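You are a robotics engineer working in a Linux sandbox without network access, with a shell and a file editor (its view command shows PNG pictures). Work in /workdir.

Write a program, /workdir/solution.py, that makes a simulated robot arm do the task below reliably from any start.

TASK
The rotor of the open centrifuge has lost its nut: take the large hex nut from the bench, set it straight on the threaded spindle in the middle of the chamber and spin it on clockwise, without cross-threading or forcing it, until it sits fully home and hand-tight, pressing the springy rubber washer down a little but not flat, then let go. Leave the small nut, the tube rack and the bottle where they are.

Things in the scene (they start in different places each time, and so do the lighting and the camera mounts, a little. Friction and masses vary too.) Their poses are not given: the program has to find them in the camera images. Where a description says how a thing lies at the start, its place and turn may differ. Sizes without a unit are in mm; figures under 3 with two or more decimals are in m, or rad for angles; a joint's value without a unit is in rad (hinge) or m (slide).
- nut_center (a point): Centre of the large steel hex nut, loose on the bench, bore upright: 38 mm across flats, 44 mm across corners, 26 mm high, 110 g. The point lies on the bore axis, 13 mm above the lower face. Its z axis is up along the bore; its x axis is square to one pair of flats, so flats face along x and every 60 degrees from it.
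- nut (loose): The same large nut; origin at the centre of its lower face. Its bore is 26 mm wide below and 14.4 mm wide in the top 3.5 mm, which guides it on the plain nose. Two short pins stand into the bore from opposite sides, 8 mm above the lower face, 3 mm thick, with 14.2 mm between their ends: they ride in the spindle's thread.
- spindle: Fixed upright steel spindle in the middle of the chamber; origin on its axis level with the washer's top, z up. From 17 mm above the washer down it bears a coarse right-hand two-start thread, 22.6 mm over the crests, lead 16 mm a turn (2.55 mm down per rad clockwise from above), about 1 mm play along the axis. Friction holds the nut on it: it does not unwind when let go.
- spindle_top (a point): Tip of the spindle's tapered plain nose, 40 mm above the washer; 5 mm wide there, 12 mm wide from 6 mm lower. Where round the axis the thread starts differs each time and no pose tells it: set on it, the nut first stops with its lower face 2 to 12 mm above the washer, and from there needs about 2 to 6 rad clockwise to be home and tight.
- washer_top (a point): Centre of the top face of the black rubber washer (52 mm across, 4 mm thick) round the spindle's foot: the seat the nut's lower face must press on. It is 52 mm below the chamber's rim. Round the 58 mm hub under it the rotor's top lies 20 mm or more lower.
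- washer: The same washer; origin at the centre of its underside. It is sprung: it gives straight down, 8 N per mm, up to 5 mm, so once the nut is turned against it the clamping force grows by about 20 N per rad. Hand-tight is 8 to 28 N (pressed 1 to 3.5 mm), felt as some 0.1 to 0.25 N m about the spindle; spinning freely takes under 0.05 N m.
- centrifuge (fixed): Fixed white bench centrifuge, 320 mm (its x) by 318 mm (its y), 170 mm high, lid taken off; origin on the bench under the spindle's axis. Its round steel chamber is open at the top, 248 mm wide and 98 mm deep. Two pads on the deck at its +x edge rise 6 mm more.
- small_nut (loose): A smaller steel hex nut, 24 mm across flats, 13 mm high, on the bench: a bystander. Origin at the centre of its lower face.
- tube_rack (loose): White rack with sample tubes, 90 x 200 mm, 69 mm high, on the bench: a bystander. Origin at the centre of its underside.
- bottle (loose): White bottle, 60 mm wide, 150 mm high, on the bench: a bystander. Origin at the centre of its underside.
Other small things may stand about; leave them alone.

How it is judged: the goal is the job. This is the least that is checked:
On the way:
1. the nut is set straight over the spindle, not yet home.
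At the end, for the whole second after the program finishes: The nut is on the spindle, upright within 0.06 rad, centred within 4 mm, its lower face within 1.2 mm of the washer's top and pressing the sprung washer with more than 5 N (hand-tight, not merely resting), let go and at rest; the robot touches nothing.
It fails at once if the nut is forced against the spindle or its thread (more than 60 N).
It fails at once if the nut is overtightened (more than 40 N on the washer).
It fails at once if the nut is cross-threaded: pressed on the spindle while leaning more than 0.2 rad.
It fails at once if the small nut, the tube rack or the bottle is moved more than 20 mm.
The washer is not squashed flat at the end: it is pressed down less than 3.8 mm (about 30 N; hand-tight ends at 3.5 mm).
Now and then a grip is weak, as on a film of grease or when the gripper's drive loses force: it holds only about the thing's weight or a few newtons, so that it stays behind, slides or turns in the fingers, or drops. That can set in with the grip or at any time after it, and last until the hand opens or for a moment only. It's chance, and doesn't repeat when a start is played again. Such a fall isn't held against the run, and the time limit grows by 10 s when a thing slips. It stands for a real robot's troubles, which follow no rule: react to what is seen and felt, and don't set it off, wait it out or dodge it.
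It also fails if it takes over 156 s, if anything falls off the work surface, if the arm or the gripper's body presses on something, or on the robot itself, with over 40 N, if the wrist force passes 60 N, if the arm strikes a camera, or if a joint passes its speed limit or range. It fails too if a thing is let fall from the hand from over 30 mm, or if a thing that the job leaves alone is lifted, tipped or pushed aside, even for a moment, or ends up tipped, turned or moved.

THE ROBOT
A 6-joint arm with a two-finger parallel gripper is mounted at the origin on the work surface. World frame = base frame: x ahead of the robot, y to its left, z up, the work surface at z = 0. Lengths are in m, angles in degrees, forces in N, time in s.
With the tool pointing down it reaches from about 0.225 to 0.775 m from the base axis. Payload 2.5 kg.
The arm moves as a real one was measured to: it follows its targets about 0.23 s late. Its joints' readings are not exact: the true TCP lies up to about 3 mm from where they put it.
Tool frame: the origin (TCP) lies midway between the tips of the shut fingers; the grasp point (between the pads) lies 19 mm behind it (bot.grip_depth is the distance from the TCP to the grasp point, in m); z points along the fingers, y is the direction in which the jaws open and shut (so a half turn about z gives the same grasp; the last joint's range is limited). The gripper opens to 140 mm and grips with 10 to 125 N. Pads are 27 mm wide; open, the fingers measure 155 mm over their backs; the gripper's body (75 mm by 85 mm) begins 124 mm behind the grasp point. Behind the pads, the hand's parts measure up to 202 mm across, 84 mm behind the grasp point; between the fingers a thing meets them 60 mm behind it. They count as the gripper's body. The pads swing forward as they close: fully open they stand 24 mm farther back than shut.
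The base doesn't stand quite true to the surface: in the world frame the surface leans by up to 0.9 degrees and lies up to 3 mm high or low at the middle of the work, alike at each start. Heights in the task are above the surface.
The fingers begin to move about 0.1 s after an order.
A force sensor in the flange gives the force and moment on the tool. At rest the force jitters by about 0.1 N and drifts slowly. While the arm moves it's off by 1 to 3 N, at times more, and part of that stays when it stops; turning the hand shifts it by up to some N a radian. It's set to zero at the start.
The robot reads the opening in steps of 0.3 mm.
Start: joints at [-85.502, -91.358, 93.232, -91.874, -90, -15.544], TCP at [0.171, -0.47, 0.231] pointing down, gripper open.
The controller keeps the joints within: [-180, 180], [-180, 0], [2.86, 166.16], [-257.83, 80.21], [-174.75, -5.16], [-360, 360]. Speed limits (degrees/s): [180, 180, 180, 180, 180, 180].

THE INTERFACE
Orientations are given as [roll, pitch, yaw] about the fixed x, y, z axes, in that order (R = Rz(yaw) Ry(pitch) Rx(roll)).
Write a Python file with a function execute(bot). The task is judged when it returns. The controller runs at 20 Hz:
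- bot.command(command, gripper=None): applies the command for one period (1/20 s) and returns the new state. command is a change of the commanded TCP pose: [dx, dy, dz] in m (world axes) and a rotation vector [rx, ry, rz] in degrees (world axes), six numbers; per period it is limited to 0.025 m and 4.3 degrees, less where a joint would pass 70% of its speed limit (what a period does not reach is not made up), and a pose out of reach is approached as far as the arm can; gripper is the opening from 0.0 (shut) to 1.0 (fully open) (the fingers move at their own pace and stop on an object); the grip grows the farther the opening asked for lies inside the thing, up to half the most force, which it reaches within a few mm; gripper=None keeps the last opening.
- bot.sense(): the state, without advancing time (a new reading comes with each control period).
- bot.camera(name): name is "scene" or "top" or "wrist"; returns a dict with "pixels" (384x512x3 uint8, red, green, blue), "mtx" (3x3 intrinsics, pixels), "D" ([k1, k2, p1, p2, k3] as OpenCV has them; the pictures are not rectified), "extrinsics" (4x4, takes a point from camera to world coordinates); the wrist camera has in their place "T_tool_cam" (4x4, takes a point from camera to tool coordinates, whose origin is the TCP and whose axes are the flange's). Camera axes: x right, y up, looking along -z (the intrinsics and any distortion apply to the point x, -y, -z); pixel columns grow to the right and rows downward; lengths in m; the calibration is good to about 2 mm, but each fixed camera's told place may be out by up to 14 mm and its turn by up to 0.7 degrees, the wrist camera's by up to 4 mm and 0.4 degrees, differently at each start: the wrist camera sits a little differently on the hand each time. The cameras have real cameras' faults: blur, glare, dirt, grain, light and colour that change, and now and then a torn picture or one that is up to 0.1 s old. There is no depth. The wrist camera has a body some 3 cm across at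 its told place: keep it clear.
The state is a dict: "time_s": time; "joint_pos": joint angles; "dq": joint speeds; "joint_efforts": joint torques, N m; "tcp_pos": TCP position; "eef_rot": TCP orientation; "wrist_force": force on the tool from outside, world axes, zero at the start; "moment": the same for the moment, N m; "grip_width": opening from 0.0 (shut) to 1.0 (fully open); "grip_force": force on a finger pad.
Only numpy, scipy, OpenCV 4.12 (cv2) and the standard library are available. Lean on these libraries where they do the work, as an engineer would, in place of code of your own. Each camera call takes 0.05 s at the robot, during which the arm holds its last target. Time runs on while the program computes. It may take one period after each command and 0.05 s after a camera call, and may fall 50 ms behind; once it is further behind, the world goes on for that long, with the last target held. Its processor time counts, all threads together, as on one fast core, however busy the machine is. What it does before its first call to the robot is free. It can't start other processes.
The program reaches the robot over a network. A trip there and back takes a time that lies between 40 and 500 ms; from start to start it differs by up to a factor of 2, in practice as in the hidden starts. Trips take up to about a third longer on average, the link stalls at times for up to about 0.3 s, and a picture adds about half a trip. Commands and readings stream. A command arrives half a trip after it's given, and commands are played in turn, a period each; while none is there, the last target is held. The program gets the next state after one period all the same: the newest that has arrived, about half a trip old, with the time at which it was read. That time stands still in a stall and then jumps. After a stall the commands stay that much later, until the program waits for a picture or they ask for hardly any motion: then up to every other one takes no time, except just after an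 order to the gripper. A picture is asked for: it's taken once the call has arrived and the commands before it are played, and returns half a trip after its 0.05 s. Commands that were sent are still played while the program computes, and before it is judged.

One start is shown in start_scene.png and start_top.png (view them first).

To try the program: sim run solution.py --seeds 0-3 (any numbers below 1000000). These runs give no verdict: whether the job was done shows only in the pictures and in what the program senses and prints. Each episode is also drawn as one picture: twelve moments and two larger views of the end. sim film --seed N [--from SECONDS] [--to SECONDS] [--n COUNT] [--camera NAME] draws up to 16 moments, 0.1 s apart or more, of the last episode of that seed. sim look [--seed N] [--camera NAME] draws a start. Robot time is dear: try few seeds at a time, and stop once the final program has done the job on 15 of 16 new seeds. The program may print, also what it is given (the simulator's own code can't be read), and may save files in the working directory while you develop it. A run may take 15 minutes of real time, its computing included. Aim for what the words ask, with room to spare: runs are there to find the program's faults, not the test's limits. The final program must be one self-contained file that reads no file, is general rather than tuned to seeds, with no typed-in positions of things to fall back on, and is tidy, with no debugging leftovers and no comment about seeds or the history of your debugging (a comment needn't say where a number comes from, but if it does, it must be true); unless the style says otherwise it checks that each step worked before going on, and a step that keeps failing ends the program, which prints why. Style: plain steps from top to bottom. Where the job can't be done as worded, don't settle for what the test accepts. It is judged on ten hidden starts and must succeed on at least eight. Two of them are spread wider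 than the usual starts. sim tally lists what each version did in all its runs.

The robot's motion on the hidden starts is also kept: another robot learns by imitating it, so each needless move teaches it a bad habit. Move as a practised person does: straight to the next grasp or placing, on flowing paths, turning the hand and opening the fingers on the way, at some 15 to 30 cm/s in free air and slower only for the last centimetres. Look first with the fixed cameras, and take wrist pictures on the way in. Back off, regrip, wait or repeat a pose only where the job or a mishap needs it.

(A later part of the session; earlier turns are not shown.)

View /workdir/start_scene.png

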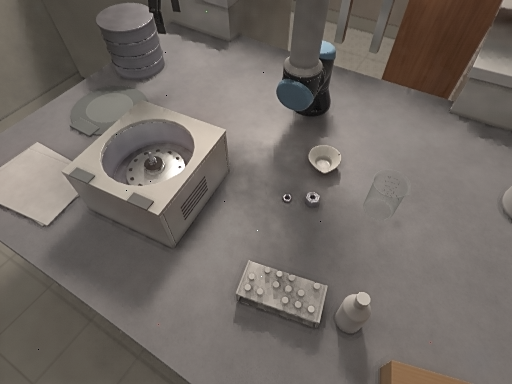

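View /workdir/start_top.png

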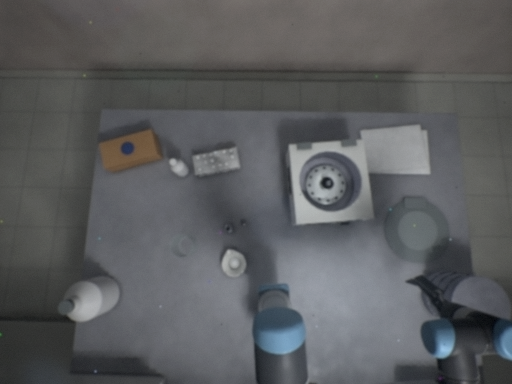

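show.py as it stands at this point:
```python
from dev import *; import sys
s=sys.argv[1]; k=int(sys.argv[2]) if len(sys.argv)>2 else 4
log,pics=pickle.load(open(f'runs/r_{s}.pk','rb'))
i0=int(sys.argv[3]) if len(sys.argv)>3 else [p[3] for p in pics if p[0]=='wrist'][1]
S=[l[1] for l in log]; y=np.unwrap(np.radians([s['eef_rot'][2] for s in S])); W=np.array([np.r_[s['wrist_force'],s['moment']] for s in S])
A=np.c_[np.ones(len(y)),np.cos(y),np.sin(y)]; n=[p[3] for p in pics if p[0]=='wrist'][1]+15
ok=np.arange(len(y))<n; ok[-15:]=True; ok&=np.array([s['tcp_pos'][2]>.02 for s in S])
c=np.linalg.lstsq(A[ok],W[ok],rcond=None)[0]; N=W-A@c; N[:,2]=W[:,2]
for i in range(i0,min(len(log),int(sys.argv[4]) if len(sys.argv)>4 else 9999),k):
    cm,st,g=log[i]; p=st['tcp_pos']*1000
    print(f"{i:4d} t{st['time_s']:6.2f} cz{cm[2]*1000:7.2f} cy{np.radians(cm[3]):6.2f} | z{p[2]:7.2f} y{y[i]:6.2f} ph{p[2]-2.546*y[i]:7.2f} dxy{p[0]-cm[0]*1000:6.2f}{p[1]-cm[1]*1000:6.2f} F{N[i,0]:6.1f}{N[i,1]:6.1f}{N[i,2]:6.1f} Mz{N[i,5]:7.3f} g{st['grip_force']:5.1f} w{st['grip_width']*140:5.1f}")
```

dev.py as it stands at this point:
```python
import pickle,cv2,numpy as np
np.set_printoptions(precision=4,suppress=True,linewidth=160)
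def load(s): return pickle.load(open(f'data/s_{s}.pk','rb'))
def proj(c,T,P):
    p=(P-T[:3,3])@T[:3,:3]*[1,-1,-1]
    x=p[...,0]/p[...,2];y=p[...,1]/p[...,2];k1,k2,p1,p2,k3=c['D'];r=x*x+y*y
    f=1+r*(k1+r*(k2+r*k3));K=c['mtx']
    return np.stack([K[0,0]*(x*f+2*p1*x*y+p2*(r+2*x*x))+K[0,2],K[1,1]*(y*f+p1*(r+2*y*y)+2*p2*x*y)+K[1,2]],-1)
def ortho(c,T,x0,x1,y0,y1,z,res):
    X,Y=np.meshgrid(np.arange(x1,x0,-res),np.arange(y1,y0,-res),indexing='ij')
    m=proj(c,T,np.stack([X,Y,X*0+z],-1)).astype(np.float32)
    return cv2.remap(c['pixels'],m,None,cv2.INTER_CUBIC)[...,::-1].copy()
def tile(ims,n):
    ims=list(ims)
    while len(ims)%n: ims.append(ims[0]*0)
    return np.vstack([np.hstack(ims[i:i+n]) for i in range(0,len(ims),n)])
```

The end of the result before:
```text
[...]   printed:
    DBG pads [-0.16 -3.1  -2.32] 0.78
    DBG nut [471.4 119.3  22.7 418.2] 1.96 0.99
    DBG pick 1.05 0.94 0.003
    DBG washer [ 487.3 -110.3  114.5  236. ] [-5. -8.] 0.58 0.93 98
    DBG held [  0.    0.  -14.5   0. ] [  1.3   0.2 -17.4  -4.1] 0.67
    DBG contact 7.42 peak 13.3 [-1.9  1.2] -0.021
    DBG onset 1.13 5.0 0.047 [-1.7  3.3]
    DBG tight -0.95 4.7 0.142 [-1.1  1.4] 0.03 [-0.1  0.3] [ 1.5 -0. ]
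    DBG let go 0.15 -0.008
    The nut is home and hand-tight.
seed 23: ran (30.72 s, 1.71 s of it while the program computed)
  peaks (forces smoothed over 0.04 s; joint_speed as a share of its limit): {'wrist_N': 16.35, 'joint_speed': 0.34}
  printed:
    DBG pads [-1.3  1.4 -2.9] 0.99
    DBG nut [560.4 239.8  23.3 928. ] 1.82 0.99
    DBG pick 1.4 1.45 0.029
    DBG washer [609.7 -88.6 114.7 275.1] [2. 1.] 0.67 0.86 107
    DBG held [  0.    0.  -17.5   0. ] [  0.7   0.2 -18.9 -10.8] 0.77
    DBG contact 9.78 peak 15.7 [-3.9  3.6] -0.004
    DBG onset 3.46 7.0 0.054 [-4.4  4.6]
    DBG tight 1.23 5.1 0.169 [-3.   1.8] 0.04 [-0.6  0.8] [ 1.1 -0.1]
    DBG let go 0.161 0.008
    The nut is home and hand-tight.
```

```bash
cd /workdir; python3 show.py 7 4 170 400 | cut -c1-130;echo; python3 show.py 9 6 170 | cut -c1-130;  python3 -c "
from dev import *
o=[]
for s in (7,9,23,5):
  log,p=pickle.load(open(f'runs/r_{s}.pk','rb')); o+=[cv2.resize(p[3][1]['pixels'][::,::,::-1],None,fx=1.7,fy=1.7,interpolation=cv2.INTER_CUBIC)]; print(p[3][2]['time_s'],log[p[3][3]-1][1]['time_s'],p[3][2]['dq'],p[3][2]['tcp_pos']-log[p[3][3]-1][0][:3],p[3][3])
cv2.imwrite('a.png',tile(o,2))"
```

View /workdir/a.png

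```text
 170 t 11.93 cz 205.00 cy  1.25 | z 156.77 y  1.25 ph 153.58 dxy-17.89151.34 F   0.5  -0.2  -1.8 Mz  0.006 g 24.0 w 36.8
 174 t 12.18 cz 205.00 cy  1.25 | z 185.62 y  1.25 ph 182.43 dxy-22.86191.81 F  -0.5   1.1  -1.2 Mz  0.008 g 24.0 w 36.8
 178 t 12.36 cz 205.00 cy  1.25 | z 199.36 y  1.25 ph 196.17 dxy-25.39215.16 F   0.4   0.4  -1.1 Mz -0.006 g 24.0 w 36.8
 182 t 12.57 cz 205.00 cy  1.25 | z 204.17 y  1.25 ph 200.98 dxy-25.20216.82 F  -0.1  -0.4  -1.3 Mz  0.005 g 24.0 w 36.8
 186 t 12.76 cz 205.00 cy  1.25 | z 204.92 y  1.25 ph 201.73 dxy-25.72222.29 F   0.0   0.1  -1.3 Mz -0.005 g 24.0 w 36.8
 190 t 12.94 cz 205.00 cy  1.25 | z 205.02 y  1.25 ph 201.83 dxy-26.25227.02 F  -0.9   0.3  -1.0 Mz  0.008 g 24.0 w 36.8
 194 t 13.13 cz 205.00 cy  1.25 | z 204.99 y  1.25 ph 201.80 dxy-26.50229.16 F  -0.7  -0.4  -0.9 Mz  0.013 g 24.0 w 36.8
 198 t 13.37 cz 205.00 cy  1.25 | z 204.95 y  1.25 ph 201.76 dxy-24.36211.58 F   0.4  -1.1  -1.0 Mz -0.011 g 24.0 w 36.8
 202 t 13.57 cz 205.00 cy  1.25 | z 204.93 y  1.25 ph 201.74 dxy-20.35178.47 F   0.1  -0.3  -1.4 Mz  0.001 g 24.0 w 36.8
 206 t 13.74 cz 205.00 cy  1.25 | z 204.89 y  1.25 ph 201.70 dxy-14.99134.16 F   0.5  -0.9  -2.0 Mz -0.008 g 24.0 w 36.8
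 210 t 13.92 cz 205.00 cy  1.25 | z 204.96 y  1.25 ph 201.77 dxy -9.41 87.69 F   0.6  -0.5  -2.0 Mz -0.012 g 24.0 w 36.8
 214 t 15.11 cz 203.33 cy  1.25 | z 204.88 y  1.25 ph 201.69 dxy -0.36  0.01 F  -0.0  -0.4  -1.5 Mz  0.011 g 24.0 w 36.8
 218 t 15.28 cz 184.37 cy  1.25 | z 204.88 y  1.25 ph 201.69 dxy -3.79 -0.39 F  -0.0  -0.3  -1.4 Mz -0.000 g 24.0 w 36.8
 222 t 15.46 cz 164.98 cy  1.25 | z 204.88 y  1.25 ph 201.69 dxy -6.19 -0.68 F   0.2  -0.1  -1.5 Mz -0.010 g 24.0 w 36.8
 226 t 15.70 cz 151.95 cy  1.25 | z 204.29 y  1.25 ph 201.10 dxy -6.05 -0.65 F   0.2  -0.3  -1.2 Mz  0.001 g 24.0 w 36.8
 230 t 15.88 cz 144.90 cy  1.25 | z 196.48 y  1.25 ph 193.29 dxy -4.52 -0.59 F   0.2   0.3  -0.4 Mz -0.000 g 24.0 w 36.8
 234 t 16.07 cz 138.94 cy  1.25 | z 178.35 y  1.25 ph 175.16 dxy -1.64 -0.25 F  -0.4  -0.3  -0.8 Mz -0.016 g 24.0 w 36.8
 238 t 16.29 cz 135.96 cy  1.25 | z 160.86 y  1.25 ph 157.67 dxy -0.31 -0.05 F  -0.1  -0.1  -1.7 Mz -0.002 g 24.0 w 36.8
 242 t 16.47 cz 135.54 cy  1.25 | z 151.17 y  1.25 ph 147.98 dxy -0.12  0.01 F   0.1  -0.2  -0.7 Mz  0.003 g 24.0 w 36.8
 246 t 16.61 cz 135.04 cy  1.25 | z 145.74 y  1.25 ph 142.55 dxy -0.12 -0.01 F  -0.3  -0.2  -1.2 Mz -0.006 g 24.0 w 36.8
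 250 t 16.89 cz 140.45 cy  1.25 | z 138.82 y  1.25 ph 135.63 dxy  0.21 -0.12 F  -4.6   2.1  17.2 Mz  0.045 g 25.5 w 36.8
 254 t 17.05 cz 140.45 cy  1.25 | z 138.13 y  1.25 ph 134.94 dxy  0.53 -0.20 F  -6.5   3.7  25.8 Mz  0.034 g 26.1 w 36.8
 258 t 17.29 cz 140.45 cy  1.25 | z 135.62 y  1.25 ph 132.43 dxy  0.05  1.17 F  -1.8   9.4   5.0 Mz  0.005 g 24.3 w 36.8
 262 t 17.48 cz 140.45 cy  1.34 | z 136.30 y  1.25 ph 133.11 dxy -0.41  1.35 F  -2.0   6.4  -2.1 Mz  0.005 g 23.9 w 36.8
 266 t 17.69 cz 140.45 cy  1.58 | z 139.62 y  1.25 ph 136.44 dxy -0.11  0.02 F  -0.2  -0.3  -1.4 Mz -0.002 g 24.0 w 36.8
 270 t 17.88 cz 140.45 cy  1.75 | z 140.18 y  1.25 ph 136.99 dxy -0.14 -0.00 F  -0.3  -0.0  -1.5 Mz  0.003 g 24.0 w 36.8
 274 t 18.09 cz 140.07 cy  1.75 | z 140.31 y  1.31 ph 136.96 dxy -0.12  0.02 F   0.1   0.2  -1.6 Mz -0.003 g 24.0 w 36.8
 278 t 18.30 cz 139.57 cy  1.75 | z 140.33 y  1.48 ph 136.55 dxy -0.10  0.03 F  -0.2  -0.7  -1.4 Mz -0.010 g 24.0 w 36.8
 282 t 18.49 cz 139.07 cy  1.75 | z 140.32 y  1.66 ph 136.09 dxy -0.08  0.03 F  -0.1   0.3  -1.3 Mz -0.001 g 24.0 w 36.8
 286 t 18.71 cz 138.57 cy  1.75 | z 140.11 y  1.74 ph 135.69 dxy -0.07  0.03 F  -0.3  -0.2  -1.1 Mz  0.007 g 24.0 w 36.8
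 290 t 18.89 cz 138.07 cy  1.75 | z 139.71 y  1.75 ph 135.25 dxy -0.07  0.03 F  -0.1  -0.2  -1.1 Mz  0.006 g 24.0 w 36.8
 294 t 19.10 cz 137.57 cy  1.75 | z 139.20 y  1.75 ph 134.74 dxy -0.07  0.04 F   0.3  -0.9  -1.6 Mz -0.005 g 24.0 w 36.8
 298 t 19.28 cz 137.07 cy  1.75 | z 138.75 y  1.75 ph 134.29 dxy -0.06  0.04 F   0.1  -0.2  -1.4 Mz  0.005 g 24.0 w 36.8
 302 t 19.43 cz 136.57 cy  1.75 | z 138.43 y  1.75 ph 133.97 dxy -0.01  0.07 F   0.2   0.2  -0.4 Mz -0.001 g 24.1 w 36.8
 306 t 19.61 cz 136.07 cy  1.75 | z 138.12 y  1.75 ph 133.66 dxy  0.09  0.14 F   0.1   1.2   1.0 Mz  0.008 g 24.2 w 36.8
 310 t 19.89 cz 135.57 cy  1.75 | z 137.48 y  1.75 ph 133.02 dxy  0.17  0.37 F   0.4   3.1   2.1 Mz -0.014 g 24.3 w 36.8
 314 t 20.10 cz 135.07 cy  1.75 | z 137.06 y  1.75 ph 132.60 dxy  0.33  0.58 F   0.9   5.1   3.3 Mz -0.016 g 24.4 w 36.8
 318 t 20.27 cz 134.57 cy  1.75 | z 136.51 y  1.75 ph 132.05 dxy  0.30  0.74 F   1.5   6.6   2.1 Mz -0.011 g 24.3 w 36.8
 322 t 20.44 cz 134.07 cy  1.75 | z 136.01 y  1.75 ph 131.55 dxy  0.19  0.75 F   0.3   7.0   2.4 Mz -0.010 g 24.3 w 36.8
 326 t 20.70 cz 133.57 cy  1.75 | z 135.34 y  1.75 ph 130.87 dxy  0.05  0.74 F  -1.2   7.7   3.8 Mz -0.001 g 24.4 w 36.8
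 330 t 20.91 cz 133.07 cy  1.75 | z 134.87 y  1.75 ph 130.41 dxy  0.01  0.69 F  -2.5   8.5   5.4 Mz  0.010 g 24.6 w 36.8
 334 t 21.06 cz 132.57 cy  1.75 | z 134.56 y  1.75 ph 130.09 dxy  0.03  0.59 F  -3.7   8.6   7.0 Mz  0.005 g 24.7 w 36.8
 338 t 21.28 cz 135.32 cy  1.75 | z 134.09 y  1.75 ph 129.63 dxy  0.04  0.61 F  -5.1   8.9   8.9 Mz  0.011 g 24.9 w 36.8
 342 t 21.49 cz 135.32 cy  1.75 | z 133.63 y  1.75 ph 129.17 dxy -0.01  0.84 F  -6.1   9.8  10.3 Mz  0.005 g 25.0 w 36.8
 346 t 21.67 cz 135.31 cy  1.75 | z 132.62 y  1.75 ph 128.16 dxy -0.25  1.18 F  -3.2  10.0   0.2 Mz  0.010 g 24.2 w 36.8
 350 t 21.88 cz 135.09 cy  1.66 | z 132.52 y  1.75 ph 128.06 dxy -0.44  1.19 F  -2.7   8.8  -2.7 Mz -0.001 g 23.9 w 36.8
 354 t 22.02 cz 134.64 cy  1.48 | z 134.22 y  1.75 ph 129.75 dxy -0.25  0.49 F  -2.6   5.0   1.6 Mz  0.011 g 24.3 w 36.8
 358 t 22.28 cz 134.08 cy  1.26 | z 135.02 y  1.75 ph 130.56 dxy -0.24  0.17 F  -0.9   3.6  -0.7 Mz  0.002 g 24.1 w 36.8
 362 t 22.48 cz 133.52 cy  1.04 | z 135.05 y  1.72 ph 130.68 dxy -0.42  0.18 F  -1.5   2.7   0.6 Mz  0.016 g 24.2 w 36.8
 366 t 22.68 cz 133.14 cy  0.89 | z 134.81 y  1.60 ph 130.74 dxy -0.57  0.27 F  -2.4   2.5   1.1 Mz  0.007 g 24.3 w 36.8
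 370 t 22.91 cz 132.73 cy  0.73 | z 134.28 y  1.38 ph 130.76 dxy -0.57  0.63 F  -2.9   5.2   2.3 Mz  0.015 g 24.3 w 36.8
 374 t 23.06 cz 132.36 cy  0.57 | z 133.90 y  1.22 ph 130.79 dxy -0.49  0.80 F  -3.5   5.6   2.7 Mz  0.010 g 24.4 w 36.8
 378 t 23.29 cz 132.00 cy  0.42 | z 133.01 y  1.00 ph 130.47 dxy -0.73  1.02 F  -4.7   6.4  -0.7 Mz  0.011 g 24.2 w 36.8
 382 t 23.49 cz 131.53 cy  0.23 | z 132.43 y  0.84 ph 130.30 dxy -0.88  1.10 F  -5.7   7.9  -0.8 Mz  0.015 g 24.2 w 36.8
 386 t 23.71 cz 131.09 cy  0.06 | z 131.90 y  0.66 ph 130.22 dxy -0.98  1.13 F  -6.7   7.9  -0.2 Mz  0.015 g 24.2 w 36.8
 390 t 23.90 cz 130.67 cy -0.11 | z 131.50 y  0.52 ph 130.19 dxy -0.96  1.19 F  -7.0   9.0  -1.4 Mz  0.014 g 24.2 w 36.8
 394 t 24.09 cz 130.37 cy -0.22 | z 131.34 y  0.35 ph 130.44 dxy -1.01  1.02 F -11.6   9.2   8.0 Mz  0.204 g 24.9 w 36.8
 398 t 24.27 cz 130.45 cy -0.22 | z 131.92 y  0.19 ph 131.43 dxy -0.30  0.80 F  -9.1  12.4  15.3 Mz  0.062 g 25.5 w 36.8

 170 t 12.62 cz 205.00 cy  0.21 | z 147.90 y  0.17 ph 147.46 dxy 24.01176.45 F   0.3   1.0  -2.7 Mz  0.009 g 23.8 w 36.8
 176 t 12.90 cz 205.00 cy  0.23 | z 182.34 y  0.17 ph 181.90 dxy 29.05213.85 F  -0.5  -0.5  -0.8 Mz -0.010 g 23.8 w 36.8
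 182 t 13.13 cz 205.00 cy  0.25 | z 199.19 y  0.18 ph 198.73 dxy 33.88249.45 F  -0.9  -0.1  -0.6 Mz  0.007 g 23.8 w 36.8
 188 t 13.48 cz 205.00 cy  0.28 | z 204.73 y  0.21 ph 204.20 dxy 33.19241.47 F  -0.3   1.3  -2.3 Mz -0.015 g 23.8 w 36.8
 194 t 13.74 cz 205.00 cy  0.30 | z 204.95 y  0.23 ph 204.37 dxy 31.99231.88 F   0.7   0.9  -2.0 Mz  0.007 g 23.8 w 36.8
 200 t 14.11 cz 205.00 cy  0.30 | z 204.92 y  0.26 ph 204.26 dxy 20.37143.93 F  -0.2   1.1  -1.0 Mz -0.004 g 23.8 w 36.8
 206 t 14.36 cz 205.00 cy  0.30 | z 204.92 y  0.28 ph 204.21 dxy 11.58 77.92 F   1.0  -0.0  -1.6 Mz -0.004 g 23.8 w 36.8
 212 t 15.68 cz 186.22 cy  0.30 | z 204.87 y  0.30 ph 204.11 dxy -2.59  9.03 F   0.3   0.1  -1.7 Mz -0.006 g 23.8 w 36.8
 218 t 15.97 cz 160.99 cy  0.30 | z 204.87 y  0.30 ph 204.11 dxy -4.24 14.93 F   0.4   0.1  -1.6 Mz -0.007 g 23.8 w 36.8
 224 t 16.32 cz 147.94 cy  0.30 | z 202.26 y  0.30 ph 201.50 dxy -3.78 13.56 F  -0.2  -0.2  -0.8 Mz -0.005 g 23.8 w 36.8
 230 t 16.59 cz 139.74 cy  0.30 | z 182.53 y  0.30 ph 181.77 dxy -1.27  4.75 F   0.4  -0.2  -1.9 Mz -0.005 g 23.8 w 36.8
 236 t 16.85 cz 138.57 cy  0.30 | z 162.64 y  0.30 ph 161.87 dxy -0.20  0.66 F   0.4  -0.3  -1.6 Mz -0.003 g 23.8 w 36.8
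 242 t 17.18 cz 137.82 cy  0.30 | z 147.94 y  0.30 ph 147.17 dxy -0.10  0.07 F  -1.9  -0.5  -1.6 Mz -0.013 g 23.8 w 36.8
 248 t 17.44 cz 137.07 cy  0.30 | z 140.83 y  0.30 ph 140.07 dxy -0.28  0.03 F  -1.8  -0.5  -0.4 Mz -0.006 g 23.9 w 36.8
 254 t 17.83 cz 136.32 cy  0.30 | z 138.18 y  0.30 ph 137.41 dxy -0.26  0.03 F  -1.8  -0.5  -0.5 Mz  0.000 g 23.9 w 36.8
 260 t 18.14 cz 135.57 cy  0.30 | z 137.38 y  0.30 ph 136.61 dxy -0.25  0.06 F  -2.1  -0.2  -0.6 Mz  0.012 g 23.9 w 36.8
 266 t 18.44 cz 134.82 cy  0.30 | z 136.62 y  0.30 ph 135.86 dxy -0.25  0.11 F  -1.8   0.2  -0.7 Mz  0.006 g 23.9 w 36.8
 272 t 18.72 cz 134.07 cy  0.30 | z 136.03 y  0.30 ph 135.27 dxy -0.24  0.12 F  -1.8   0.4  -1.1 Mz  0.001 g 23.9 w 36.8
 278 t 19.01 cz 133.32 cy  0.30 | z 135.33 y  0.30 ph 134.57 dxy -0.24  0.11 F  -1.8   0.4  -0.9 Mz  0.003 g 23.9 w 36.8
 284 t 19.30 cz 132.57 cy  0.30 | z 134.62 y  0.30 ph 133.86 dxy -0.24  0.12 F  -1.3   0.3  -0.7 Mz  0.003 g 23.9 w 36.8
 290 t 19.64 cz 131.82 cy  0.30 | z 133.81 y  0.30 ph 133.05 dxy -0.23  0.22 F  -2.3   1.7   0.9 Mz  0.004 g 24.0 w 36.8
 296 t 19.92 cz 131.07 cy  0.30 | z 133.18 y  0.30 ph 132.42 dxy -0.19  0.33 F  -3.0   3.0   2.8 Mz  0.003 g 24.2 w 36.8
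 302 t 20.24 cz 130.32 cy  0.30 | z 132.09 y  0.30 ph 131.33 dxy -0.27  0.57 F  -3.0   4.9  -0.5 Mz  0.007 g 24.0 w 36.8
 308 t 20.45 cz 129.57 cy  0.30 | z 131.53 y  0.30 ph 130.77 dxy -0.21  0.51 F  -3.5   5.4   0.2 Mz  0.001 g 24.0 w 36.8
 314 t 20.80 cz 128.82 cy  0.30 | z 130.67 y  0.30 ph 129.90 dxy -0.15  0.44 F  -3.1   5.4   0.1 Mz -0.008 g 24.0 w 36.8
 320 t 21.07 cz 128.07 cy  0.30 | z 130.01 y  0.30 ph 129.25 dxy -0.10  0.36 F  -2.7   5.0  -0.0 Mz -0.007 g 24.0 w 36.8
 326 t 21.44 cz 127.32 cy  0.30 | z 129.11 y  0.30 ph 128.35 dxy -0.06  0.33 F  -2.3   4.6  -0.4 Mz -0.005 g 24.0 w 36.8
 332 t 21.72 cz 126.57 cy  0.30 | z 128.47 y  0.30 ph 127.71 dxy -0.04  0.26 F  -1.8   4.0  -0.5 Mz  0.005 g 24.0 w 36.8
 338 t 22.02 cz 125.82 cy  0.30 | z 127.99 y  0.30 ph 127.23 dxy  0.02  0.18 F  -2.4   4.3   3.1 Mz -0.008 g 24.3 w 36.8
 344 t 22.29 cz 128.69 cy  0.30 | z 127.66 y  0.30 ph 126.90 dxy  0.11  0.11 F  -3.6   5.2   8.7 Mz -0.023 g 24.8 w 36.8
 350 t 22.61 cz 128.69 cy  0.30 | z 127.34 y  0.30 ph 126.58 dxy  0.19  0.12 F  -5.3   6.9  16.2 Mz -0.027 g 25.5 w 36.8
 356 t 22.93 cz 128.69 cy  0.30 | z 127.04 y  0.30 ph 126.27 dxy  0.27  0.12 F  -7.7   8.7  24.1 Mz -0.056 g 26.2 w 36.8
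 362 t 23.21 cz 128.64 cy  0.28 | z 128.01 y  0.30 ph 127.25 dxy  0.05  0.29 F  -0.4   1.9  -0.0 Mz -0.006 g 24.1 w 36.8
 368 t 23.53 cz 128.14 cy  0.08 | z 128.44 y  0.30 ph 127.68 dxy -0.15  0.34 F   0.1   1.0  -1.8 Mz  0.005 g 23.9 w 36.8
 374 t 23.81 cz 127.30 cy -0.25 | z 128.48 y  0.30 ph 127.71 dxy -0.22  0.60 F  -0.2   1.1  -2.0 Mz  0.002 g 23.9 w 36.8
 380 t 24.07 cz 126.56 cy -0.54 | z 128.40 y  0.26 ph 127.74 dxy -0.22  0.80 F  -0.5   0.6  -1.7 Mz -0.005 g 23.9 w 36.8
 386 t 24.42 cz 126.21 cy -0.67 | z 127.69 y  0.01 ph 127.67 dxy -0.28  0.79 F  -2.1   1.6  -1.3 Mz -0.006 g 24.0 w 36.8
 392 t 24.68 cz 125.60 cy -0.91 | z 126.89 y -0.27 ph 127.57 dxy -0.32  0.91 F  -4.4   3.1  -0.5 Mz -0.006 g 24.0 w 36.8
 398 t 24.98 cz 124.81 cy -1.22 | z 126.14 y -0.53 ph 127.50 dxy -0.19  0.99 F  -4.5   5.2  -0.0 Mz  0.011 g 24.1 w 36.8
 404 t 25.32 cz 124.33 cy -1.41 | z 125.61 y -0.73 ph 127.46 dxy -0.00  0.97 F  -4.4   6.5  -0.3 Mz  0.015 g 24.0 w 36.8
 410 t 25.62 cz 123.85 cy -1.60 | z 124.98 y -0.97 ph 127.47 dxy  0.16  0.87 F  -2.3   7.0   0.1 Mz  0.014 g 24.0 w 36.8
 416 t 25.86 cz 123.36 cy -1.79 | z 124.44 y -1.20 ph 127.50 dxy  0.23  0.75 F  -1.4   7.3  -1.2 Mz  0.022 g 24.0 w 36.8
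 422 t 26.23 cz 122.86 cy -1.99 | z 123.88 y -1.45 ph 127.56 dxy  0.17  0.63 F   0.3   6.8  -0.9 Mz  0.006 g 24.0 w 36.8
 428 t 26.52 cz 122.36 cy -2.18 | z 123.45 y -1.63 ph 127.60 dxy  0.10  0.54 F   0.1   6.2  -0.1 Mz  0.015 g 24.0 w 36.8
 434 t 26.80 cz 121.87 cy -2.38 | z 123.05 y -1.79 ph 127.61 dxy  0.06  0.50 F  -0.2   5.2  -1.0 Mz  0.017 g 24.0 w 36.8
 440 t 27.12 cz 121.37 cy -2.57 | z 122.53 y -2.00 ph 127.62 dxy -0.00  0.46 F  -0.0   4.6  -1.0 Mz  0.011 g 24.0 w 36.8
 446 t 27.27 cz 120.92 cy -2.75 | z 122.27 y -2.10 ph 127.61 dxy -0.02  0.43 F  -0.4   4.9  -0.8 Mz  0.014 g 24.0 w 36.8
 452 t 27.65 cz 120.58 cy -2.88 | z 121.69 y -2.34 ph 127.65 dxy -0.01  0.42 F  -0.2   5.0  -0.5 Mz  0.026 g 24.1 w 36.8
 458 t 27.98 cz 120.26 cy -3.01 | z 121.32 y -2.55 ph 127.82 dxy  0.08  0.37 F  -0.6   4.5   1.4 Mz  0.039 g 24.2 w 36.8
 464 t 28.22 cz 119.97 cy -3.13 | z 121.08 y -2.70 ph 127.95 dxy  0.15  0.24 F  -0.6   4.5   3.0 Mz  0.067 g 24.4 w 36.8
 470 t 28.62 cz 119.83 cy -3.20 | z 120.72 y -2.90 ph 128.10 dxy  0.20  0.09 F  -0.3   3.4   3.7 Mz  0.077 g 24.5 w 36.8
 476 t 28.91 cz 119.68 cy -3.39 | z 120.49 y -3.01 ph 128.16 dxy  0.22  0.06 F  -1.2   2.6   4.3 Mz  0.077 g 24.5 w 36.8
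 482 t 29.17 cz 119.56 cy -3.57 | z 120.32 y -3.11 ph 128.23 dxy  0.28  0.06 F  -0.6   2.9   5.6 Mz  0.101 g 24.6 w 36.8
 488 t 29.52 cz 119.67 cy -3.65 | z 120.19 y -3.21 ph 128.36 dxy  0.36  0.11 F  -0.2   3.1   5.3 Mz  0.102 g 24.6 w 36.8
 494 t 29.83 cz 119.61 cy -3.72 | z 119.96 y -3.39 ph 128.60 dxy  0.43  0.24 F   0.8   3.0   4.5 Mz  0.137 g 24.5 w 36.8
 500 t 30.09 cz 119.57 cy -3.73 | z 119.74 y -3.54 ph 128.74 dxy  0.34  0.23 F   2.0   3.2   2.0 Mz  0.156 g 24.3 w 36.8
 506 t 30.43 cz 119.57 cy -3.73 | z 119.63 y -3.65 ph 128.92 dxy  0.25  0.26 F   3.1   1.5  -1.4 Mz  0.176 g 24.0 w 36.8
 512 t 30.68 cz 119.57 cy -3.73 | z 119.54 y -3.70 ph 128.97 dxy  0.18  0.28 F   3.3   2.0  -1.8 Mz  0.179 g 24.0 w 36.8
 518 t 30.98 cz 119.57 cy -3.73 | z 119.50 y -3.73 ph 129.00 dxy  0.20  0.30 F   3.3   1.9  -2.0 Mz  0.199 g 24.0 w 36.8
 524 t 31.32 cz 119.57 cy -3.73 | z 119.49 y -3.73 ph 128.99 dxy  0.21  0.31 F   2.3   1.7  -1.7 Mz  0.168 g 24.0 w 36.8
 530 t 31.62 cz 119.57 cy -3.73 | z 119.55 y -3.73 ph 129.05 dxy -0.01  0.01 F  -0.1  -0.1  -0.1 Mz -0.000 g  0.0 w 54.0
 536 t 31.86 cz 121.85 cy -3.73 | z 119.57 y -3.73 ph 129.07 dxy -0.01 -0.00 F  -0.3  -0.1  -0.3 Mz  0.008 g  0.0 w 54.0
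 542 t 32.23 cz 160.07 cy -3.73 | z 119.57 y -3.73 ph 129.07 dxy -0.01 -0.00 F  -0.1  -0.1  -0.3 Mz  0.004 g  0.0 w 54.0
 548 t 32.46 cz 201.29 cy -3.73 | z 119.57 y -3.73 ph 129.07 dxy -0.01  0.01 F  -0.2  -0.3  -0.2 Mz -0.002 g  0.0 w 54.0
 554 t 32.82 cz 205.00 cy -3.73 | z 131.98 y -3.73 ph 141.48 dxy -0.05  0.03 F   0.6  -0.1  -1.6 Mz -0.004 g  0.0 w 54.0
14.8583 14.0167 [-0.1138  0.0646 -0.0951  0.0131  0.0631 -0.0415] [-0.0001  0.0002 -0.0001] 213
15.2583 14.3583 [-0.1183  0.0108 -0.111   0.0283  0.0003 -0.1987] [-0.      0.0002 -0.0001] 207
14.6583 13.75 [-0.0627  0.0989 -0.0627 -0.0007  0.0279 -0.0777] [-0.0001  0.0001 -0.0001] 196
13.6167 12.8417 [-0.1361  0.0307 -0.0094  0.0163 -0.0518 -0.228 ] [-0.0001  0.0002 -0.0001] 186
```

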